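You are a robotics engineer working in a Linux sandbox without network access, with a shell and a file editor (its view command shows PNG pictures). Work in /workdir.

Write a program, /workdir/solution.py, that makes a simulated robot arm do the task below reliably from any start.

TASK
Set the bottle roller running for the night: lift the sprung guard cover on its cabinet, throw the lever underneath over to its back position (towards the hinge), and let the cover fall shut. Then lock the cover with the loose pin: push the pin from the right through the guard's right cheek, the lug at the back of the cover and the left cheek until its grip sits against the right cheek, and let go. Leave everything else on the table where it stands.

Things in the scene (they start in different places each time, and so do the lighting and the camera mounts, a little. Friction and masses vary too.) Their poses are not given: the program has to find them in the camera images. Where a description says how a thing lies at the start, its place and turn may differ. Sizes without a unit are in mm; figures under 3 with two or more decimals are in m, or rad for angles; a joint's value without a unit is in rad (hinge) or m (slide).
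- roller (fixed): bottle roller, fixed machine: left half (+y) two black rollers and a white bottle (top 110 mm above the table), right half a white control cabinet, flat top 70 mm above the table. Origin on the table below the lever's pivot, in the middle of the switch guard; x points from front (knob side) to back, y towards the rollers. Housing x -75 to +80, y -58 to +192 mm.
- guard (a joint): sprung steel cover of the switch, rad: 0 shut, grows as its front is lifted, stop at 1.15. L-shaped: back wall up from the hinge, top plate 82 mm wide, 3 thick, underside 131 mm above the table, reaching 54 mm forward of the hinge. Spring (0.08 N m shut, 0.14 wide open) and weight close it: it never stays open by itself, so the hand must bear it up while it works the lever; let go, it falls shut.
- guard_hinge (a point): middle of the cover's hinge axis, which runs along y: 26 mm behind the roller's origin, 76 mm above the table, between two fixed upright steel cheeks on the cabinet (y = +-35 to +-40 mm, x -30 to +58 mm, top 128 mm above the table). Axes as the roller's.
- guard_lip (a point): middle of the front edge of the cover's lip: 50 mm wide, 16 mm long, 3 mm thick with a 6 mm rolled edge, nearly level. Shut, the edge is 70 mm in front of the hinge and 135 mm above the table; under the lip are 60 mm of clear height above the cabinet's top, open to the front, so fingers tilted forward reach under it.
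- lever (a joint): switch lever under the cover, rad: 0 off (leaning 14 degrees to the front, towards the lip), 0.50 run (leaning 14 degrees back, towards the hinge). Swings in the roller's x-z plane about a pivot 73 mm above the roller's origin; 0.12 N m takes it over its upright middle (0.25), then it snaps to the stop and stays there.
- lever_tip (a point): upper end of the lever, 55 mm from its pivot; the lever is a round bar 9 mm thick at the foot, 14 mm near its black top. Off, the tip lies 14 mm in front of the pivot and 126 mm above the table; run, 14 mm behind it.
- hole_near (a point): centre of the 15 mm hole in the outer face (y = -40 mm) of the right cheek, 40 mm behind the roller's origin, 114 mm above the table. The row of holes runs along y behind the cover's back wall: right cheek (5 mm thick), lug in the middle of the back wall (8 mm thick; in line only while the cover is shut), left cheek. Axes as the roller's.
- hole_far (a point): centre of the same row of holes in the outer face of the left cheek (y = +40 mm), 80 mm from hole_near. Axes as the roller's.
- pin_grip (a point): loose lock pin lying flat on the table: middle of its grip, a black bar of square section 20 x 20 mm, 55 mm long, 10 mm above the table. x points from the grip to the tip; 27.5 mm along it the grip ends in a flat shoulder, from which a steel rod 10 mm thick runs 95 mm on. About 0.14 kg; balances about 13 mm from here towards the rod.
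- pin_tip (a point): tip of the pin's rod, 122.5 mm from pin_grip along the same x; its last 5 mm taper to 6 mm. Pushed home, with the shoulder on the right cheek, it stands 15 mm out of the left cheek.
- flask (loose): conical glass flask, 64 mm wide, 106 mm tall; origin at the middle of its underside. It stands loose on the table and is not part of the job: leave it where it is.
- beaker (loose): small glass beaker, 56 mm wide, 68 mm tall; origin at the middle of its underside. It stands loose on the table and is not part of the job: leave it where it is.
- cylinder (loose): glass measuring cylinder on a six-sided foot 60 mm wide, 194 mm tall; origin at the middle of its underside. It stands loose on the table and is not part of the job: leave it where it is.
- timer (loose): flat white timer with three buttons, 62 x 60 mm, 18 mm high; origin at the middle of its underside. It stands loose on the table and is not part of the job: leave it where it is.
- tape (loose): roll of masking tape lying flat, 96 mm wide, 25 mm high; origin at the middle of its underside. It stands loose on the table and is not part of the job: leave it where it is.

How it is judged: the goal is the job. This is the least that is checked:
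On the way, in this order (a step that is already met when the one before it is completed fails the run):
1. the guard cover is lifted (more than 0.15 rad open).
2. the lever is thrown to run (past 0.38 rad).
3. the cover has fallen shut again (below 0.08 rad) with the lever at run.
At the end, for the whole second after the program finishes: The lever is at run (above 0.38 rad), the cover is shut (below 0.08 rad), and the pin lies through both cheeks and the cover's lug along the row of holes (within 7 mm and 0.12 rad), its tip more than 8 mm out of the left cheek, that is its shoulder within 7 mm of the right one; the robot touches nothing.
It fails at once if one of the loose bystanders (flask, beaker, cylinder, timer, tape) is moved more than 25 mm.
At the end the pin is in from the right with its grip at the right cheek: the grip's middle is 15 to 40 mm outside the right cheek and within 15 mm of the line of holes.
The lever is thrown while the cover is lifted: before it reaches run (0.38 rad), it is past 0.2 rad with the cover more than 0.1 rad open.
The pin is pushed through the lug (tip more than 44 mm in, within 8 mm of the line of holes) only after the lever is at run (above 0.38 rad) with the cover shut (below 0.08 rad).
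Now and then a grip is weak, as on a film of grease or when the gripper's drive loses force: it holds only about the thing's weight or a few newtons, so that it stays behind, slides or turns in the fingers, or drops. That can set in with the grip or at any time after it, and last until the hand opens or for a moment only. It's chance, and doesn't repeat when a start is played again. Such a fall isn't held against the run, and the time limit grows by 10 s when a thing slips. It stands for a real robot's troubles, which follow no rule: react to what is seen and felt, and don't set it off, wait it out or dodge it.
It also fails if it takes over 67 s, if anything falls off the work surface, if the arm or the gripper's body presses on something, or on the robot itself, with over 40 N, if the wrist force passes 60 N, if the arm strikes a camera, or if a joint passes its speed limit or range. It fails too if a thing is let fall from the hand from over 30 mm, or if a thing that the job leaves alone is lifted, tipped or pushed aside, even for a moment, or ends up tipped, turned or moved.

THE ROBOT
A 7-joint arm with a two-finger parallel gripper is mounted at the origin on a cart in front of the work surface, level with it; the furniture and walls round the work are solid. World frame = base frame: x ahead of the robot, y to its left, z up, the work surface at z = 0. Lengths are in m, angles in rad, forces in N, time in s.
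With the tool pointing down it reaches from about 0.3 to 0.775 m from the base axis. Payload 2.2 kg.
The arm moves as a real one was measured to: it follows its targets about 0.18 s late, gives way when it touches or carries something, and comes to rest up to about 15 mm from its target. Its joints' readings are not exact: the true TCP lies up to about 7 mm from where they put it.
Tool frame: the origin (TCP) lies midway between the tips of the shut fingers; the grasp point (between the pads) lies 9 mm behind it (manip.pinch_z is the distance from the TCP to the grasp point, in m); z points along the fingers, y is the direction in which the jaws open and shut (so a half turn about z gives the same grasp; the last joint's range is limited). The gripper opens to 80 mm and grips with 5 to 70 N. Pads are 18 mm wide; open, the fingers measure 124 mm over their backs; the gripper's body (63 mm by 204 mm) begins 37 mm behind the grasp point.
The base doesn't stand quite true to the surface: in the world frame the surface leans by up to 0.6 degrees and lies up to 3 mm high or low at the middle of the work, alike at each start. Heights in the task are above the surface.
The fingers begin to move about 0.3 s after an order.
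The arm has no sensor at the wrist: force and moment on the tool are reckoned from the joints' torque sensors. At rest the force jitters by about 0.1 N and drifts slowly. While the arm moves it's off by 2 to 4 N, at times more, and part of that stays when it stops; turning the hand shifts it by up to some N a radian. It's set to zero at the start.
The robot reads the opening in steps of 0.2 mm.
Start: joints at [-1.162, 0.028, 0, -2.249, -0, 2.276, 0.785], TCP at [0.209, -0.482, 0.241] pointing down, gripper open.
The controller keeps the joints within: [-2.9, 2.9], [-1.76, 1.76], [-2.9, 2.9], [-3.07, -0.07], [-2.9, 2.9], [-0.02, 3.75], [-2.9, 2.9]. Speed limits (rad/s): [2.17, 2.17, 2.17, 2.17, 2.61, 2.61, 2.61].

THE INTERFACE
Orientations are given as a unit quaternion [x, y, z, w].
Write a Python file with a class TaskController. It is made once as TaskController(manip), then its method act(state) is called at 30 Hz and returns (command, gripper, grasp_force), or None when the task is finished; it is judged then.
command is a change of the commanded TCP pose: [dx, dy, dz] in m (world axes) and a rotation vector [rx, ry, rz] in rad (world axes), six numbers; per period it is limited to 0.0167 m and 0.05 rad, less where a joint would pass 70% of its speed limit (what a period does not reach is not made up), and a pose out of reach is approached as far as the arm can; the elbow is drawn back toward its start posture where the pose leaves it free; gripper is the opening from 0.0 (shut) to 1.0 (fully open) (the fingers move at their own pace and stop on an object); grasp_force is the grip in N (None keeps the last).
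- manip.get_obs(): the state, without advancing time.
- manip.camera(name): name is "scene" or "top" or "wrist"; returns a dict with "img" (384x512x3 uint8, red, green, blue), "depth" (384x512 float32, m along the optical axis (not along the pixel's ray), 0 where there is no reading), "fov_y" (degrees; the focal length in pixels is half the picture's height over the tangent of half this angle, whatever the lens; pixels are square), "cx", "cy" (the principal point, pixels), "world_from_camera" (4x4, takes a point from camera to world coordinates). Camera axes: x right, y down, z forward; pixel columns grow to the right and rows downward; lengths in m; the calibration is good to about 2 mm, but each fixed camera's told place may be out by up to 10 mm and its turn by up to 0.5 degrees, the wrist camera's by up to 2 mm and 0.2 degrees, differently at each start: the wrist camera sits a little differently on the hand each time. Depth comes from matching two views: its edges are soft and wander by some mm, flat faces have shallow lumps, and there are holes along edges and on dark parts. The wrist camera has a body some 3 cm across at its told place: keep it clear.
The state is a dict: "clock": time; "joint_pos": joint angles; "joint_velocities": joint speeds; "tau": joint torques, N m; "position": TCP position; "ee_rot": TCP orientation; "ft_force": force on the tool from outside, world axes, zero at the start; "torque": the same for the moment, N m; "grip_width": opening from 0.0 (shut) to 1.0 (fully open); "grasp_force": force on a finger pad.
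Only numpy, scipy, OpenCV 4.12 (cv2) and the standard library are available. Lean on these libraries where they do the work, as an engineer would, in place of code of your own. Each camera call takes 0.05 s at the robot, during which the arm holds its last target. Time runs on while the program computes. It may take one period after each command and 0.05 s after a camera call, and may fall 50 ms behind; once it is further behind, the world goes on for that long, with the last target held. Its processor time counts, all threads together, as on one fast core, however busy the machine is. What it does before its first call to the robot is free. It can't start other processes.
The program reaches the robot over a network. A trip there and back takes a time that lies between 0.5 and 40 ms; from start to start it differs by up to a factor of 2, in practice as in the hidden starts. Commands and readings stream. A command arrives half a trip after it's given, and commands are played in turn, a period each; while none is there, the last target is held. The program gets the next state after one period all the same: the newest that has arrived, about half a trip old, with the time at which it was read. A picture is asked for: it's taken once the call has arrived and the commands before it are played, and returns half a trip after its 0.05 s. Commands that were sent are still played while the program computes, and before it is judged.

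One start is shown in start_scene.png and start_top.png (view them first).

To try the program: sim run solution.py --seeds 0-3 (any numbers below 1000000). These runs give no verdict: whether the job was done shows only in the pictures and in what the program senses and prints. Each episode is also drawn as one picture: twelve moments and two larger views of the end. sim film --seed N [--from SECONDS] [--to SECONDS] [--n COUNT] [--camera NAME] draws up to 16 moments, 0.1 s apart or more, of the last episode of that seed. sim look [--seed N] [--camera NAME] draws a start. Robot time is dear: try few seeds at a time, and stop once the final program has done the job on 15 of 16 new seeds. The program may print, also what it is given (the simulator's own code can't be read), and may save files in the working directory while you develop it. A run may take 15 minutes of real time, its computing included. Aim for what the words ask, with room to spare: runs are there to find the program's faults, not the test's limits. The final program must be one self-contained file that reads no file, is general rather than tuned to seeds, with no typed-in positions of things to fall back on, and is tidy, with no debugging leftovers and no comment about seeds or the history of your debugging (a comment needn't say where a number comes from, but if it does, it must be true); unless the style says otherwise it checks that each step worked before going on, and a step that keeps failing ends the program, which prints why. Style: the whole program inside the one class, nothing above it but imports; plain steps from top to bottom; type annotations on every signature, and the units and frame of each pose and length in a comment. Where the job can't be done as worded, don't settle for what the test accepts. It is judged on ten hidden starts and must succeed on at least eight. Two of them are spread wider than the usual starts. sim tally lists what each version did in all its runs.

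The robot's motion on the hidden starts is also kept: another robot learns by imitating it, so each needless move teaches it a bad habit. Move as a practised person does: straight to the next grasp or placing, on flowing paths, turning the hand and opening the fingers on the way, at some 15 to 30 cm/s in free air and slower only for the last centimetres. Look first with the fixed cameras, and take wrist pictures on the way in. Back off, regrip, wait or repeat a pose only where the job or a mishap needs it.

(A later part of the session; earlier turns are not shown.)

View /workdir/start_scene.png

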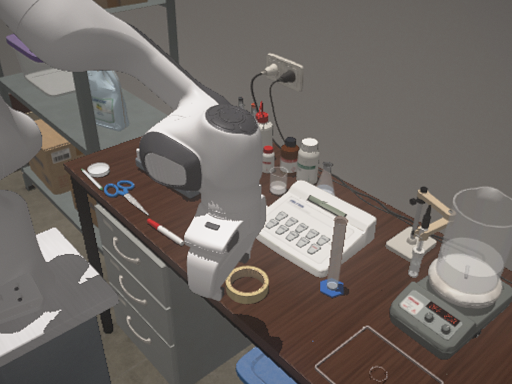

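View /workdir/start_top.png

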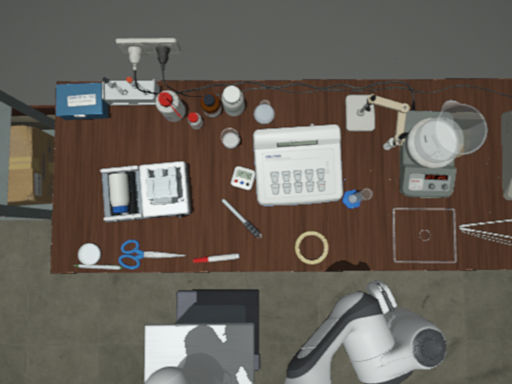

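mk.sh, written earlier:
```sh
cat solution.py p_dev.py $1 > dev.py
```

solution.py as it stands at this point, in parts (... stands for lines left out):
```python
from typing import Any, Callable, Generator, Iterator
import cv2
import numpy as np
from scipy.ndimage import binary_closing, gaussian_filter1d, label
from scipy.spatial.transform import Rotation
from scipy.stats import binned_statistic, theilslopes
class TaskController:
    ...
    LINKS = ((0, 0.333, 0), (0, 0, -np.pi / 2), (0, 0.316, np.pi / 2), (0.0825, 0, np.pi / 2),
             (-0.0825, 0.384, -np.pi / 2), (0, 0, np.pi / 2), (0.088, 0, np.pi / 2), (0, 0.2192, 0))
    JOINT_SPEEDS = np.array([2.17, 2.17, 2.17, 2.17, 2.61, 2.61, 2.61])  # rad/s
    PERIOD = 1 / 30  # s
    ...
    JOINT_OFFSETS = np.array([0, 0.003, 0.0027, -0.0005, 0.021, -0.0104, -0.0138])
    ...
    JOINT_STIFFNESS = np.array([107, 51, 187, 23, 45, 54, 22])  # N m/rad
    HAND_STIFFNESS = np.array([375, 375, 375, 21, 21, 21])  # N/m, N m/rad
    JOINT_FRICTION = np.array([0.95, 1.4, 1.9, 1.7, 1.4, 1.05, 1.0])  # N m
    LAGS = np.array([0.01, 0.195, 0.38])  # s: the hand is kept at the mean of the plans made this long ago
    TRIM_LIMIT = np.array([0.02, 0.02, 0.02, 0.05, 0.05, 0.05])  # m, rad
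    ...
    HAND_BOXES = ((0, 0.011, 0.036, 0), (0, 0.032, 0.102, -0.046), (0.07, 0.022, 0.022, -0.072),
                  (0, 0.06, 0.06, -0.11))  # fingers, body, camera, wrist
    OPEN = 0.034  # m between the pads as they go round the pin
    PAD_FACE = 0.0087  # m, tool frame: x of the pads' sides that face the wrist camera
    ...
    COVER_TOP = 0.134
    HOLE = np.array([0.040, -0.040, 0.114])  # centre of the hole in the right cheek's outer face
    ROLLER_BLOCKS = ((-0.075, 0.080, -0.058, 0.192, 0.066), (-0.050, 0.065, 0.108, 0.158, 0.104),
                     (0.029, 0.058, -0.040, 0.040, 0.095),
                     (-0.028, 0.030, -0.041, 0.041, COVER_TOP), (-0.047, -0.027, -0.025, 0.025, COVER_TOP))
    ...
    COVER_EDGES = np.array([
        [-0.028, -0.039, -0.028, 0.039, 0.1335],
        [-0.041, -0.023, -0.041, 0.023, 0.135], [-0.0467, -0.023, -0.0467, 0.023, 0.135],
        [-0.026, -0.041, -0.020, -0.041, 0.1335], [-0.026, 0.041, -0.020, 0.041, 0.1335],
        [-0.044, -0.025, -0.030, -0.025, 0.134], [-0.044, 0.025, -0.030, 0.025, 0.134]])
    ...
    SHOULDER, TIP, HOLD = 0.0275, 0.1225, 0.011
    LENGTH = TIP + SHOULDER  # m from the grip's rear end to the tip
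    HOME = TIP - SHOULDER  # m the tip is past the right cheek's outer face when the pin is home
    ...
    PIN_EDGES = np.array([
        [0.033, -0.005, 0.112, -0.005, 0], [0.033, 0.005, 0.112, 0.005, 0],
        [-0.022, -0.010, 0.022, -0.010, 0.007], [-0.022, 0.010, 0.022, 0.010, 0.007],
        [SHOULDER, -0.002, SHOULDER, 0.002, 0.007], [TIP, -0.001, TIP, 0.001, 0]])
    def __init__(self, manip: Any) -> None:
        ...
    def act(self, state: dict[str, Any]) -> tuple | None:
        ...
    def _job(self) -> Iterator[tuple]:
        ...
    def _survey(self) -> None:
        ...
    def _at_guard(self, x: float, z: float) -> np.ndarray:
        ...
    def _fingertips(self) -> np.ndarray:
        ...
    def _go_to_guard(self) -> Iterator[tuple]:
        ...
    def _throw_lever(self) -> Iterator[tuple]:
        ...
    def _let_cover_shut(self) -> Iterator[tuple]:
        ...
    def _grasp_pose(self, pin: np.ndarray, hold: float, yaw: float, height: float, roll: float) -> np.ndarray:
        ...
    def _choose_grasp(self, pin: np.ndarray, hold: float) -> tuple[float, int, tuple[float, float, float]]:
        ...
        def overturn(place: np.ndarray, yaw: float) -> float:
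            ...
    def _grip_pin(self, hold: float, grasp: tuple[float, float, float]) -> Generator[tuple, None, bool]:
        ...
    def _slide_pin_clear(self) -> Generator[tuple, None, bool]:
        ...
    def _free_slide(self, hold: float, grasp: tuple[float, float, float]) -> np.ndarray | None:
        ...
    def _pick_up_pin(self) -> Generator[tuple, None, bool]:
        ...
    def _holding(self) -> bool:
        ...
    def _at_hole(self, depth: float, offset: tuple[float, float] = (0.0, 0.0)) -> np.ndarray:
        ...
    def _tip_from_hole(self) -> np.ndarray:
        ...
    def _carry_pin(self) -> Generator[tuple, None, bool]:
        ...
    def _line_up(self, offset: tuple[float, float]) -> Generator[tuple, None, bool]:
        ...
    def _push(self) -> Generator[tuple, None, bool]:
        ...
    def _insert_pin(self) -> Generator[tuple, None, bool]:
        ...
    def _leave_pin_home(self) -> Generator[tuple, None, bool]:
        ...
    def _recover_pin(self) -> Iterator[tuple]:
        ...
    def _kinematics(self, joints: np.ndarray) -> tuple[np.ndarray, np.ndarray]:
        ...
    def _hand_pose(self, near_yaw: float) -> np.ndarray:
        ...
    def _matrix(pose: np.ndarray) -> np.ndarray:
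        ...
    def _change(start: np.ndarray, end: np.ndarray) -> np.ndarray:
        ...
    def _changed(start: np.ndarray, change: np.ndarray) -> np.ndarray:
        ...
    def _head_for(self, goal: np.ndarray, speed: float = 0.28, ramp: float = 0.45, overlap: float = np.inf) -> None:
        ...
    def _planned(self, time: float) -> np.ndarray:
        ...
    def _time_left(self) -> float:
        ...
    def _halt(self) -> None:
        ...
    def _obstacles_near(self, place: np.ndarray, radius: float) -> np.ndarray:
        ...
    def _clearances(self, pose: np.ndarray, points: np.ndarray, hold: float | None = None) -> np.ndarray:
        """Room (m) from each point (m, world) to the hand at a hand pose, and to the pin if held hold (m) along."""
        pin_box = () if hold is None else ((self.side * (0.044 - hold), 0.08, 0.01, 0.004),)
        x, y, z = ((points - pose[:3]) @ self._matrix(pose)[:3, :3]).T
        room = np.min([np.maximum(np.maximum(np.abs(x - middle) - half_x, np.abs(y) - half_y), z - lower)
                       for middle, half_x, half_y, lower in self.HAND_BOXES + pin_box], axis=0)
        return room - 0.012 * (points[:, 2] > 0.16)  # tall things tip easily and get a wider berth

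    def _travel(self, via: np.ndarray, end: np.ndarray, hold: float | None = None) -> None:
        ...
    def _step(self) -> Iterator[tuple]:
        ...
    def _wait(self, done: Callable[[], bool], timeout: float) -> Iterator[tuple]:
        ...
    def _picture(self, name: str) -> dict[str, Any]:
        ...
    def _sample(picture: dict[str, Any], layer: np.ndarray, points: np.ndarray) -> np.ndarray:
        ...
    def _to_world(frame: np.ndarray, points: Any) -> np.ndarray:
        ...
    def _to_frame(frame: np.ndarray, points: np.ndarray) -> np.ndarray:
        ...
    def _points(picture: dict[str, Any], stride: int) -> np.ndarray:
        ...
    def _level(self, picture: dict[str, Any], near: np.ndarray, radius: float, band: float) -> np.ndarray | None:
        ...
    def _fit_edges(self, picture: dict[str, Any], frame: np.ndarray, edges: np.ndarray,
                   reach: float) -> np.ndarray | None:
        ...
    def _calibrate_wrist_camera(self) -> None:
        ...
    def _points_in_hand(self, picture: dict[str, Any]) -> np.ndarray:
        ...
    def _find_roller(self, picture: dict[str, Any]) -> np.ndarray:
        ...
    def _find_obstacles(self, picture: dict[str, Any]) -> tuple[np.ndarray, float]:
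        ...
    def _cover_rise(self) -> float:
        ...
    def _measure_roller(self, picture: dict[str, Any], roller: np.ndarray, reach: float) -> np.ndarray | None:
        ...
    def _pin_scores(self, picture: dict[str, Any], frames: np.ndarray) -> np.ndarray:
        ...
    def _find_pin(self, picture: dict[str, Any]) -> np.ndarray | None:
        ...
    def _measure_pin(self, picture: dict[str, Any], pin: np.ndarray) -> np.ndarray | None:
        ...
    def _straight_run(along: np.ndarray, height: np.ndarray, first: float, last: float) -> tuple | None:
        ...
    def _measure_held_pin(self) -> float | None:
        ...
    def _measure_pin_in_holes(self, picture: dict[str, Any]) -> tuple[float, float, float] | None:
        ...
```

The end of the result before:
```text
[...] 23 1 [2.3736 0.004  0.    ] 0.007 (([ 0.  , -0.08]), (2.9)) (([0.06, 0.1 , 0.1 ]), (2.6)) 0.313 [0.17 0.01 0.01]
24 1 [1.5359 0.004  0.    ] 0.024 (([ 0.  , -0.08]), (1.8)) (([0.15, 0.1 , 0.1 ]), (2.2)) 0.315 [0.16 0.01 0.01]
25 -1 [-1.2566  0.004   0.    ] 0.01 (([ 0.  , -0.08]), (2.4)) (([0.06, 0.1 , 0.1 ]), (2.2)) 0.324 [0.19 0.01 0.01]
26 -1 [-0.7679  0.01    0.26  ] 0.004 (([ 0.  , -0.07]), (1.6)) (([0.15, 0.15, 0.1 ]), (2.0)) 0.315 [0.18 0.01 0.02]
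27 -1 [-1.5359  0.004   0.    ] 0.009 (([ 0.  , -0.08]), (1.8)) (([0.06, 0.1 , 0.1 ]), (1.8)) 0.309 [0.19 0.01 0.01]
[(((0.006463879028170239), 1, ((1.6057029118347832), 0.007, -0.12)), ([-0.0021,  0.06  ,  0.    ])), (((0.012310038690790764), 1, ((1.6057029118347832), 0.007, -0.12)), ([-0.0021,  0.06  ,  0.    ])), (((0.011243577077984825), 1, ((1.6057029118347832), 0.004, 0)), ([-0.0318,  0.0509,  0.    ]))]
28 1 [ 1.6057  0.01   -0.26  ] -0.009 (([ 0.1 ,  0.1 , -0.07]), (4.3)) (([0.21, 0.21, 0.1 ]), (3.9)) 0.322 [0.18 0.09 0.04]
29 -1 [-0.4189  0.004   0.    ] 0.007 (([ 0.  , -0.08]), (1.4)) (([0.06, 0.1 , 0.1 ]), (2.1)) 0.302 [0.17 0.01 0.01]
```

```bash
cd /workdir; python3 - <<'E'
exec(open('ed.py').read())
between("        x, y, z = ((points - pose[:3]) @ self._matrix","        return room - 0.012",'''        # A point stands for the column below it, so it is also tried at the height of the body's lower end.
        columns = np.stack([points, np.minimum(points, [np.inf, np.inf, pose[2] + 0.075])])
        x, y, z = np.moveaxis((columns - pose[:3]) @ self._matrix(pose)[:3, :3], -1, 0)
        room = np.min([np.maximum(np.maximum(np.abs(x - middle) - half_x, np.abs(y) - half_y), z - lower)
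                       for middle, half_x, half_y, lower in self.HAND_BOXES + pin_box], axis=(0, 1))
''')
save()
E
sh mk.sh; sim run dev.py --seeds 105 | grep -v _travel
cat > f_drop.py <<'E'
_st=TaskController._step
def _step(s):
    if s.opening==0 and s.width>.015 and s.width<.022 and not hasattr(s,'dropped') and hasattr(s,'grasp') and np.linalg.norm(s.hand[:2,3]-s.grasp[:2])>.03: s.dropped=s.state['clock']
    for o in _st(s):
        yield (o[0],.4,o[2]) if hasattr(s,'dropped') and s.state['clock']<s.dropped+.15 else o
TaskController._step=_step
E
sh mk.sh f_drop.py; sim run dev.py --seeds 110-113 | grep -v -e _travel -e _cover -e _lever
```

```text
seed 105: ran (22.13 s, 0.15 s of it while the program computed)
  peaks (forces smoothed over 0.04 s; joint_speed as a share of its limit): {'wrist_N': 6.26, 'joint_speed': 0.59}
  printed:
    3.3 _measure_roller [0.5827, 0.1496, 0.003, 0.0351] [0.5971, 0.1641, 0.0, 0.0524]
    5.4 _cover_rise 0.0165 
    5.4 _throw_lever None [-0.0092, -0.0, 0.1149]
    6.4 _cover_rise 0.0005 
    6.4 _free_slide [-0.0318, 0.0509, 0.0] 
    9.0 _measure_pin [0.4442, -0.4567, 0.0117, 1.6433] [0.4354, -0.4508, 0.013, 1.6057]
    10.6 _grip_pin True (1, [0.4377, -0.367, 0.0057, 1.6433, 0.0, 0.0], 0.0087)
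    13.0 _measure_pin [0.4109, -0.406, 0.0114, 1.6369] [0.4124, -0.4058, 0.0117, 1.6433]
    14.5 _grip_pin True (1, [0.4102, -0.395, 0.0054, 1.6369, 0.0, 0.0], 0.0196)
    14.5 _measure_held_pin 0.1171 ([0.117, 0.0, -0.0044], -0.0002, 0.0196)
    15.0 _measure_held_pin 0.0001 ([0.117, 0.0, -0.0044], 0.0003, 0.0196)
    16.8 _measure_held_pin 0.001 ([0.116, 0.0, -0.0044], 0.0013, 0.0196)
    17.5 _measure_held_pin 0.0001 ([0.116, 0.0, -0.0043], 0.0001, 0.0196)
    17.5 _line_up True [0.0001, -0.0116, -0.0012]
    19.4 _push True [0.0011, 0.0943, -0.0015]
    20.7 _measure_pin_in_holes (0.0957, 0.0043, 0.0663) 
    Done: the lever is thrown, the cover is shut and the pin is home.
    saved 17
seed 105 drawn, picture: /workdir/pics/film_43_105.png
1 run
seed 110: ran (22.69 s, 0.28 s of it while the program computed)
  peaks (forces smoothed over 0.04 s; joint_speed as a share of its limit): {'wrist_N': 6.59, 'joint_speed': 0.54}
  printed:
    3.1 _measure_roller [0.6001, 0.0968, 0.0037, 0.0276] [0.5851, 0.0961, 0.0, 0.0524]
    7.6 _measure_pin [0.4412, -0.1039, 0.0122, -2.5317] [0.4455, -0.104, 0.0137, -2.5831]
    9.1 _grip_pin True (-1, [0.4321, -0.1102, 0.0062, 0.6099, 0.0, 0.0], 0.0196)
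    9.1 _measure_held_pin 0.114 ([-0.1139, 0.0, -0.0053], -0.0108, 0.0196)
    9.6 _measure_held_pin 0.0007 ([-0.1139, 0.0, -0.006], -0.0051, 0.0196)
    10.6 _measure_held_pin None ([-0.1139, 0.0, -0.006], -0.0051, 0.0242)
    The pin is badly held: laying it down for a new grip.
    The pin is not in the fingers: looking for it.
    12.6 _recover_pin None [0.5289, -0.1045, 0.01, 2.7227]
    14.2 _measure_pin [0.5329, -0.1033, 0.013, 2.7794] [0.5289, -0.1045, 0.01, 2.7227]
    15.7 _grip_pin True (-1, [0.5226, -0.0994, 0.007, -0.3622, 0.0, 0.0], 0.0196)
    15.7 _measure_held_pin 0.0085 ([-0.1088, 0.0, 0.0008], -0.1521, 0.0196)
    16.2 _measure_held_pin 0.0016 ([-0.1091, 0.0, -0.0008], -0.1399, 0.0196)
    17.2 _measure_held_pin 0.0009 ([-0.1089, 0.0, 0.0002], -0.1469, 0.0196)
    17.9 _measure_held_pin 0.0004 ([-0.1088, 0.0, 0.0006], -0.1499, 0.0196)
    18.2 _line_up True [0.0007, -0.0152, -0.0018]
    20.1 _push True [-0.0007, 0.095, -0.0008]
    21.3 _measure_pin_in_holes (0.0947, 0.004, 0.0659) 
    Done: the lever is thrown, the cover is shut and the pin is home.
    saved 20
seed 111: ran (23.55 s, 0.69 s of it while the program computed)
  peaks (forces smoothed over 0.04 s; joint_speed as a share of its limit): {'wrist_N': 10.19, 'joint_speed': 0.57}
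  printed:
    3.3 _measure_roller [0.5539, 0.0587, 0.0021, 0.0992] [0.5531, 0.0521, 0.0, 0.0524]
    8.3 _measure_pin [0.3496, -0.3159, 0.0098, 1.3006] [0.348, -0.3129, 0.0121, 1.2566]
    9.8 _grip_pin True (1, [0.3525, -0.3053, 0.0038, 1.3006, 0.0, 0.0], 0.0196)
    9.8 _measure_held_pin 0.1123 ([0.112, 0.0, -0.0072], 0.0039, 0.0196)
    10.3 _measure_held_pin 0.0001 ([0.112, 0.0, -0.0071], 0.0018, 0.0196)
    11.2 _measure_held_pin None ([0.112, 0.0, -0.0071], 0.0018, 0.0242)
    The pin is badly held: laying it down for a new grip.
    The pin is not in the fingers: looking for it.
    13.5 _recover_pin None [0.4204, -0.2158, 0.01, 1.117]
    15.2 _measure_pin [0.4209, -0.2093, 0.0105, 1.1524] [0.4204, -0.2158, 0.01, 1.117]
    16.7 _grip_pin True (1, [0.4254, -0.1993, 0.0045, 1.1524, 0.0, 0.0], 0.0196)
    16.7 _measure_held_pin 0.0002 ([0.112, 0.0, -0.0069], 0.0037, 0.0196)
    17.3 _measure_held_pin 0.0 ([0.112, 0.0, -0.0068], 0.0032, 0.0196)
    18.2 _measure_held_pin 0.0 ([0.112, 0.0, -0.0068], 0.0038, 0.0196)
    18.8 _measure_held_pin 0.0001 ([0.112, 0.0, -0.0069], 0.0052, 0.0196)
    18.9 _line_up True [-0.0005, -0.0132, -0.0014]
    20.8 _push True [0.0002, 0.0946, -0.0002]
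    22.0 _measure_pin_in_holes (0.0926, 0.0042, 0.0704) 
    Done: the lever is thrown, the cover is shut and the pin is home.
    saved 18
seed 112: ran (26.6 s, 0.41 s of it while the program computed)
  peaks (forces smoothed over 0.04 s; joint_speed as a share of its limit): {'wrist_N': 11.54, 'joint_speed': 0.62}
  printed:
    3.2 _measure_roller [0.579, 0.0838, 0.0028, 0.1337] [0.5834, 0.0927, 0.0, 0.1571]
    8.0 _measure_pin [0.4227, -0.2271, 0.0114, 1.5678] [0.4237, -0.2273, 0.0128, 1.6057]
    9.5 _grip_pin True (1, [0.4227, -0.2161, 0.0054, 1.5678, 0.0, 0.0], 0.0196)
    9.5 _measure_held_pin 0.1172 ([0.117, 0.0, -0.0062], 0.0027, 0.0196)
    10.1 _measure_held_pin 0.0001 ([0.117, 0.0, -0.0061], 0.0013, 0.0196)
    11.0 _measure_held_pin None ([0.117, 0.0, -0.0061], 0.0013, 0.0264)
    The pin is badly held: laying it down for a new grip.
    The pin is not in the fingers: looking for it.
    12.9 _recover_pin None [0.5233, -0.1359, 0.01, 1.885]
    12.9 _free_slide [-0.0587, 0.0125, 0.0] 
    14.5 _measure_pin [0.5291, -0.1418, 0.0123, 1.8578] [0.5233, -0.1359, 0.01, 1.885]
    16.1 _grip_pin True (1, [0.5093, -0.0747, 0.0063, 1.8578, 0.0, 0.0], 0.0087)
    18.5 _measure_pin [0.4693, -0.1329, 0.0117, 1.8337] [0.4704, -0.1293, 0.0123, 1.8578]
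    19.9 _grip_pin True (1, [0.4664, -0.1223, 0.0057, 1.8337, 0.0, 0.0], 0.0196)
    19.9 _measure_held_pin 0.0009 ([0.117, 0.0, -0.0052], -0.0003, 0.0196)
    20.5 _measure_held_pin 0.0 ([0.117, 0.0, -0.0052], -0.0005, 0.0196)
    21.3 _measure_held_pin 0.0001 ([0.117, 0.0, -0.0051], -0.0006, 0.0196)
    22.0 _measure_held_pin 0.0001 ([0.117, 0.0, -0.0052], 0.0004, 0.0196)
    22.1 _line_up True [0.0012, -0.0125, -0.0002]
    23.9 _push True [-0.0004, 0.0944, -0.0005]
    25.2 _measure_pin_in_holes (0.0947, 0.0038, 0.0621) 
    Done: the lever is thrown, the cover is shut and the pin is home.
    saved 21
seed 113: ran (17.63 s, 0.43 s of it while the program computed)
  peaks (forces smoothed over 0.04 s; joint_speed as a share of its limit): {'wrist_N': 13.71, 'joint_speed': 0.38}
  printed:
    3.0 _measure_roller [0.549, 0.0561, 0.0016, 0.0762] [0.5571, 0.0601, 0.0, 0.0524]
    7.8 _measure_pin [0.3533, -0.2799, 0.0095, -1.0975] [0.3548, -0.2823, 0.0116, -1.117]
    9.3 _grip_pin True (1, [0.3583, -0.2897, 0.0035, -1.0975, 0.0, 0.0], 0.0196)
    9.3 _measure_held_pin 0.1122 ([0.112, 0.0, -0.0068], 0.0011, 0.0196)
    9.8 _measure_held_pin 0.0 ([0.112, 0.0, -0.0067], 0.0007, 0.0196)
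    10.8 _measure_held_pin None ([0.112, 0.0, -0.0067], 0.0007, 0.0264)
    The pin is badly held: laying it down for a new grip.
    The pin is not in the fingers: looking for it.
    Stopped: the pin is not to be seen lying on the table.
    saved 19
seed 110 drawn, picture: /workdir/pics/film_47_110.png
seed 111 drawn, picture: /workdir/pics/film_47_111.png
seed 112 drawn, picture: /workdir/pics/film_47_112.png
seed 113 drawn, picture: /workdir/pics/film_47_113.png
4 run
```

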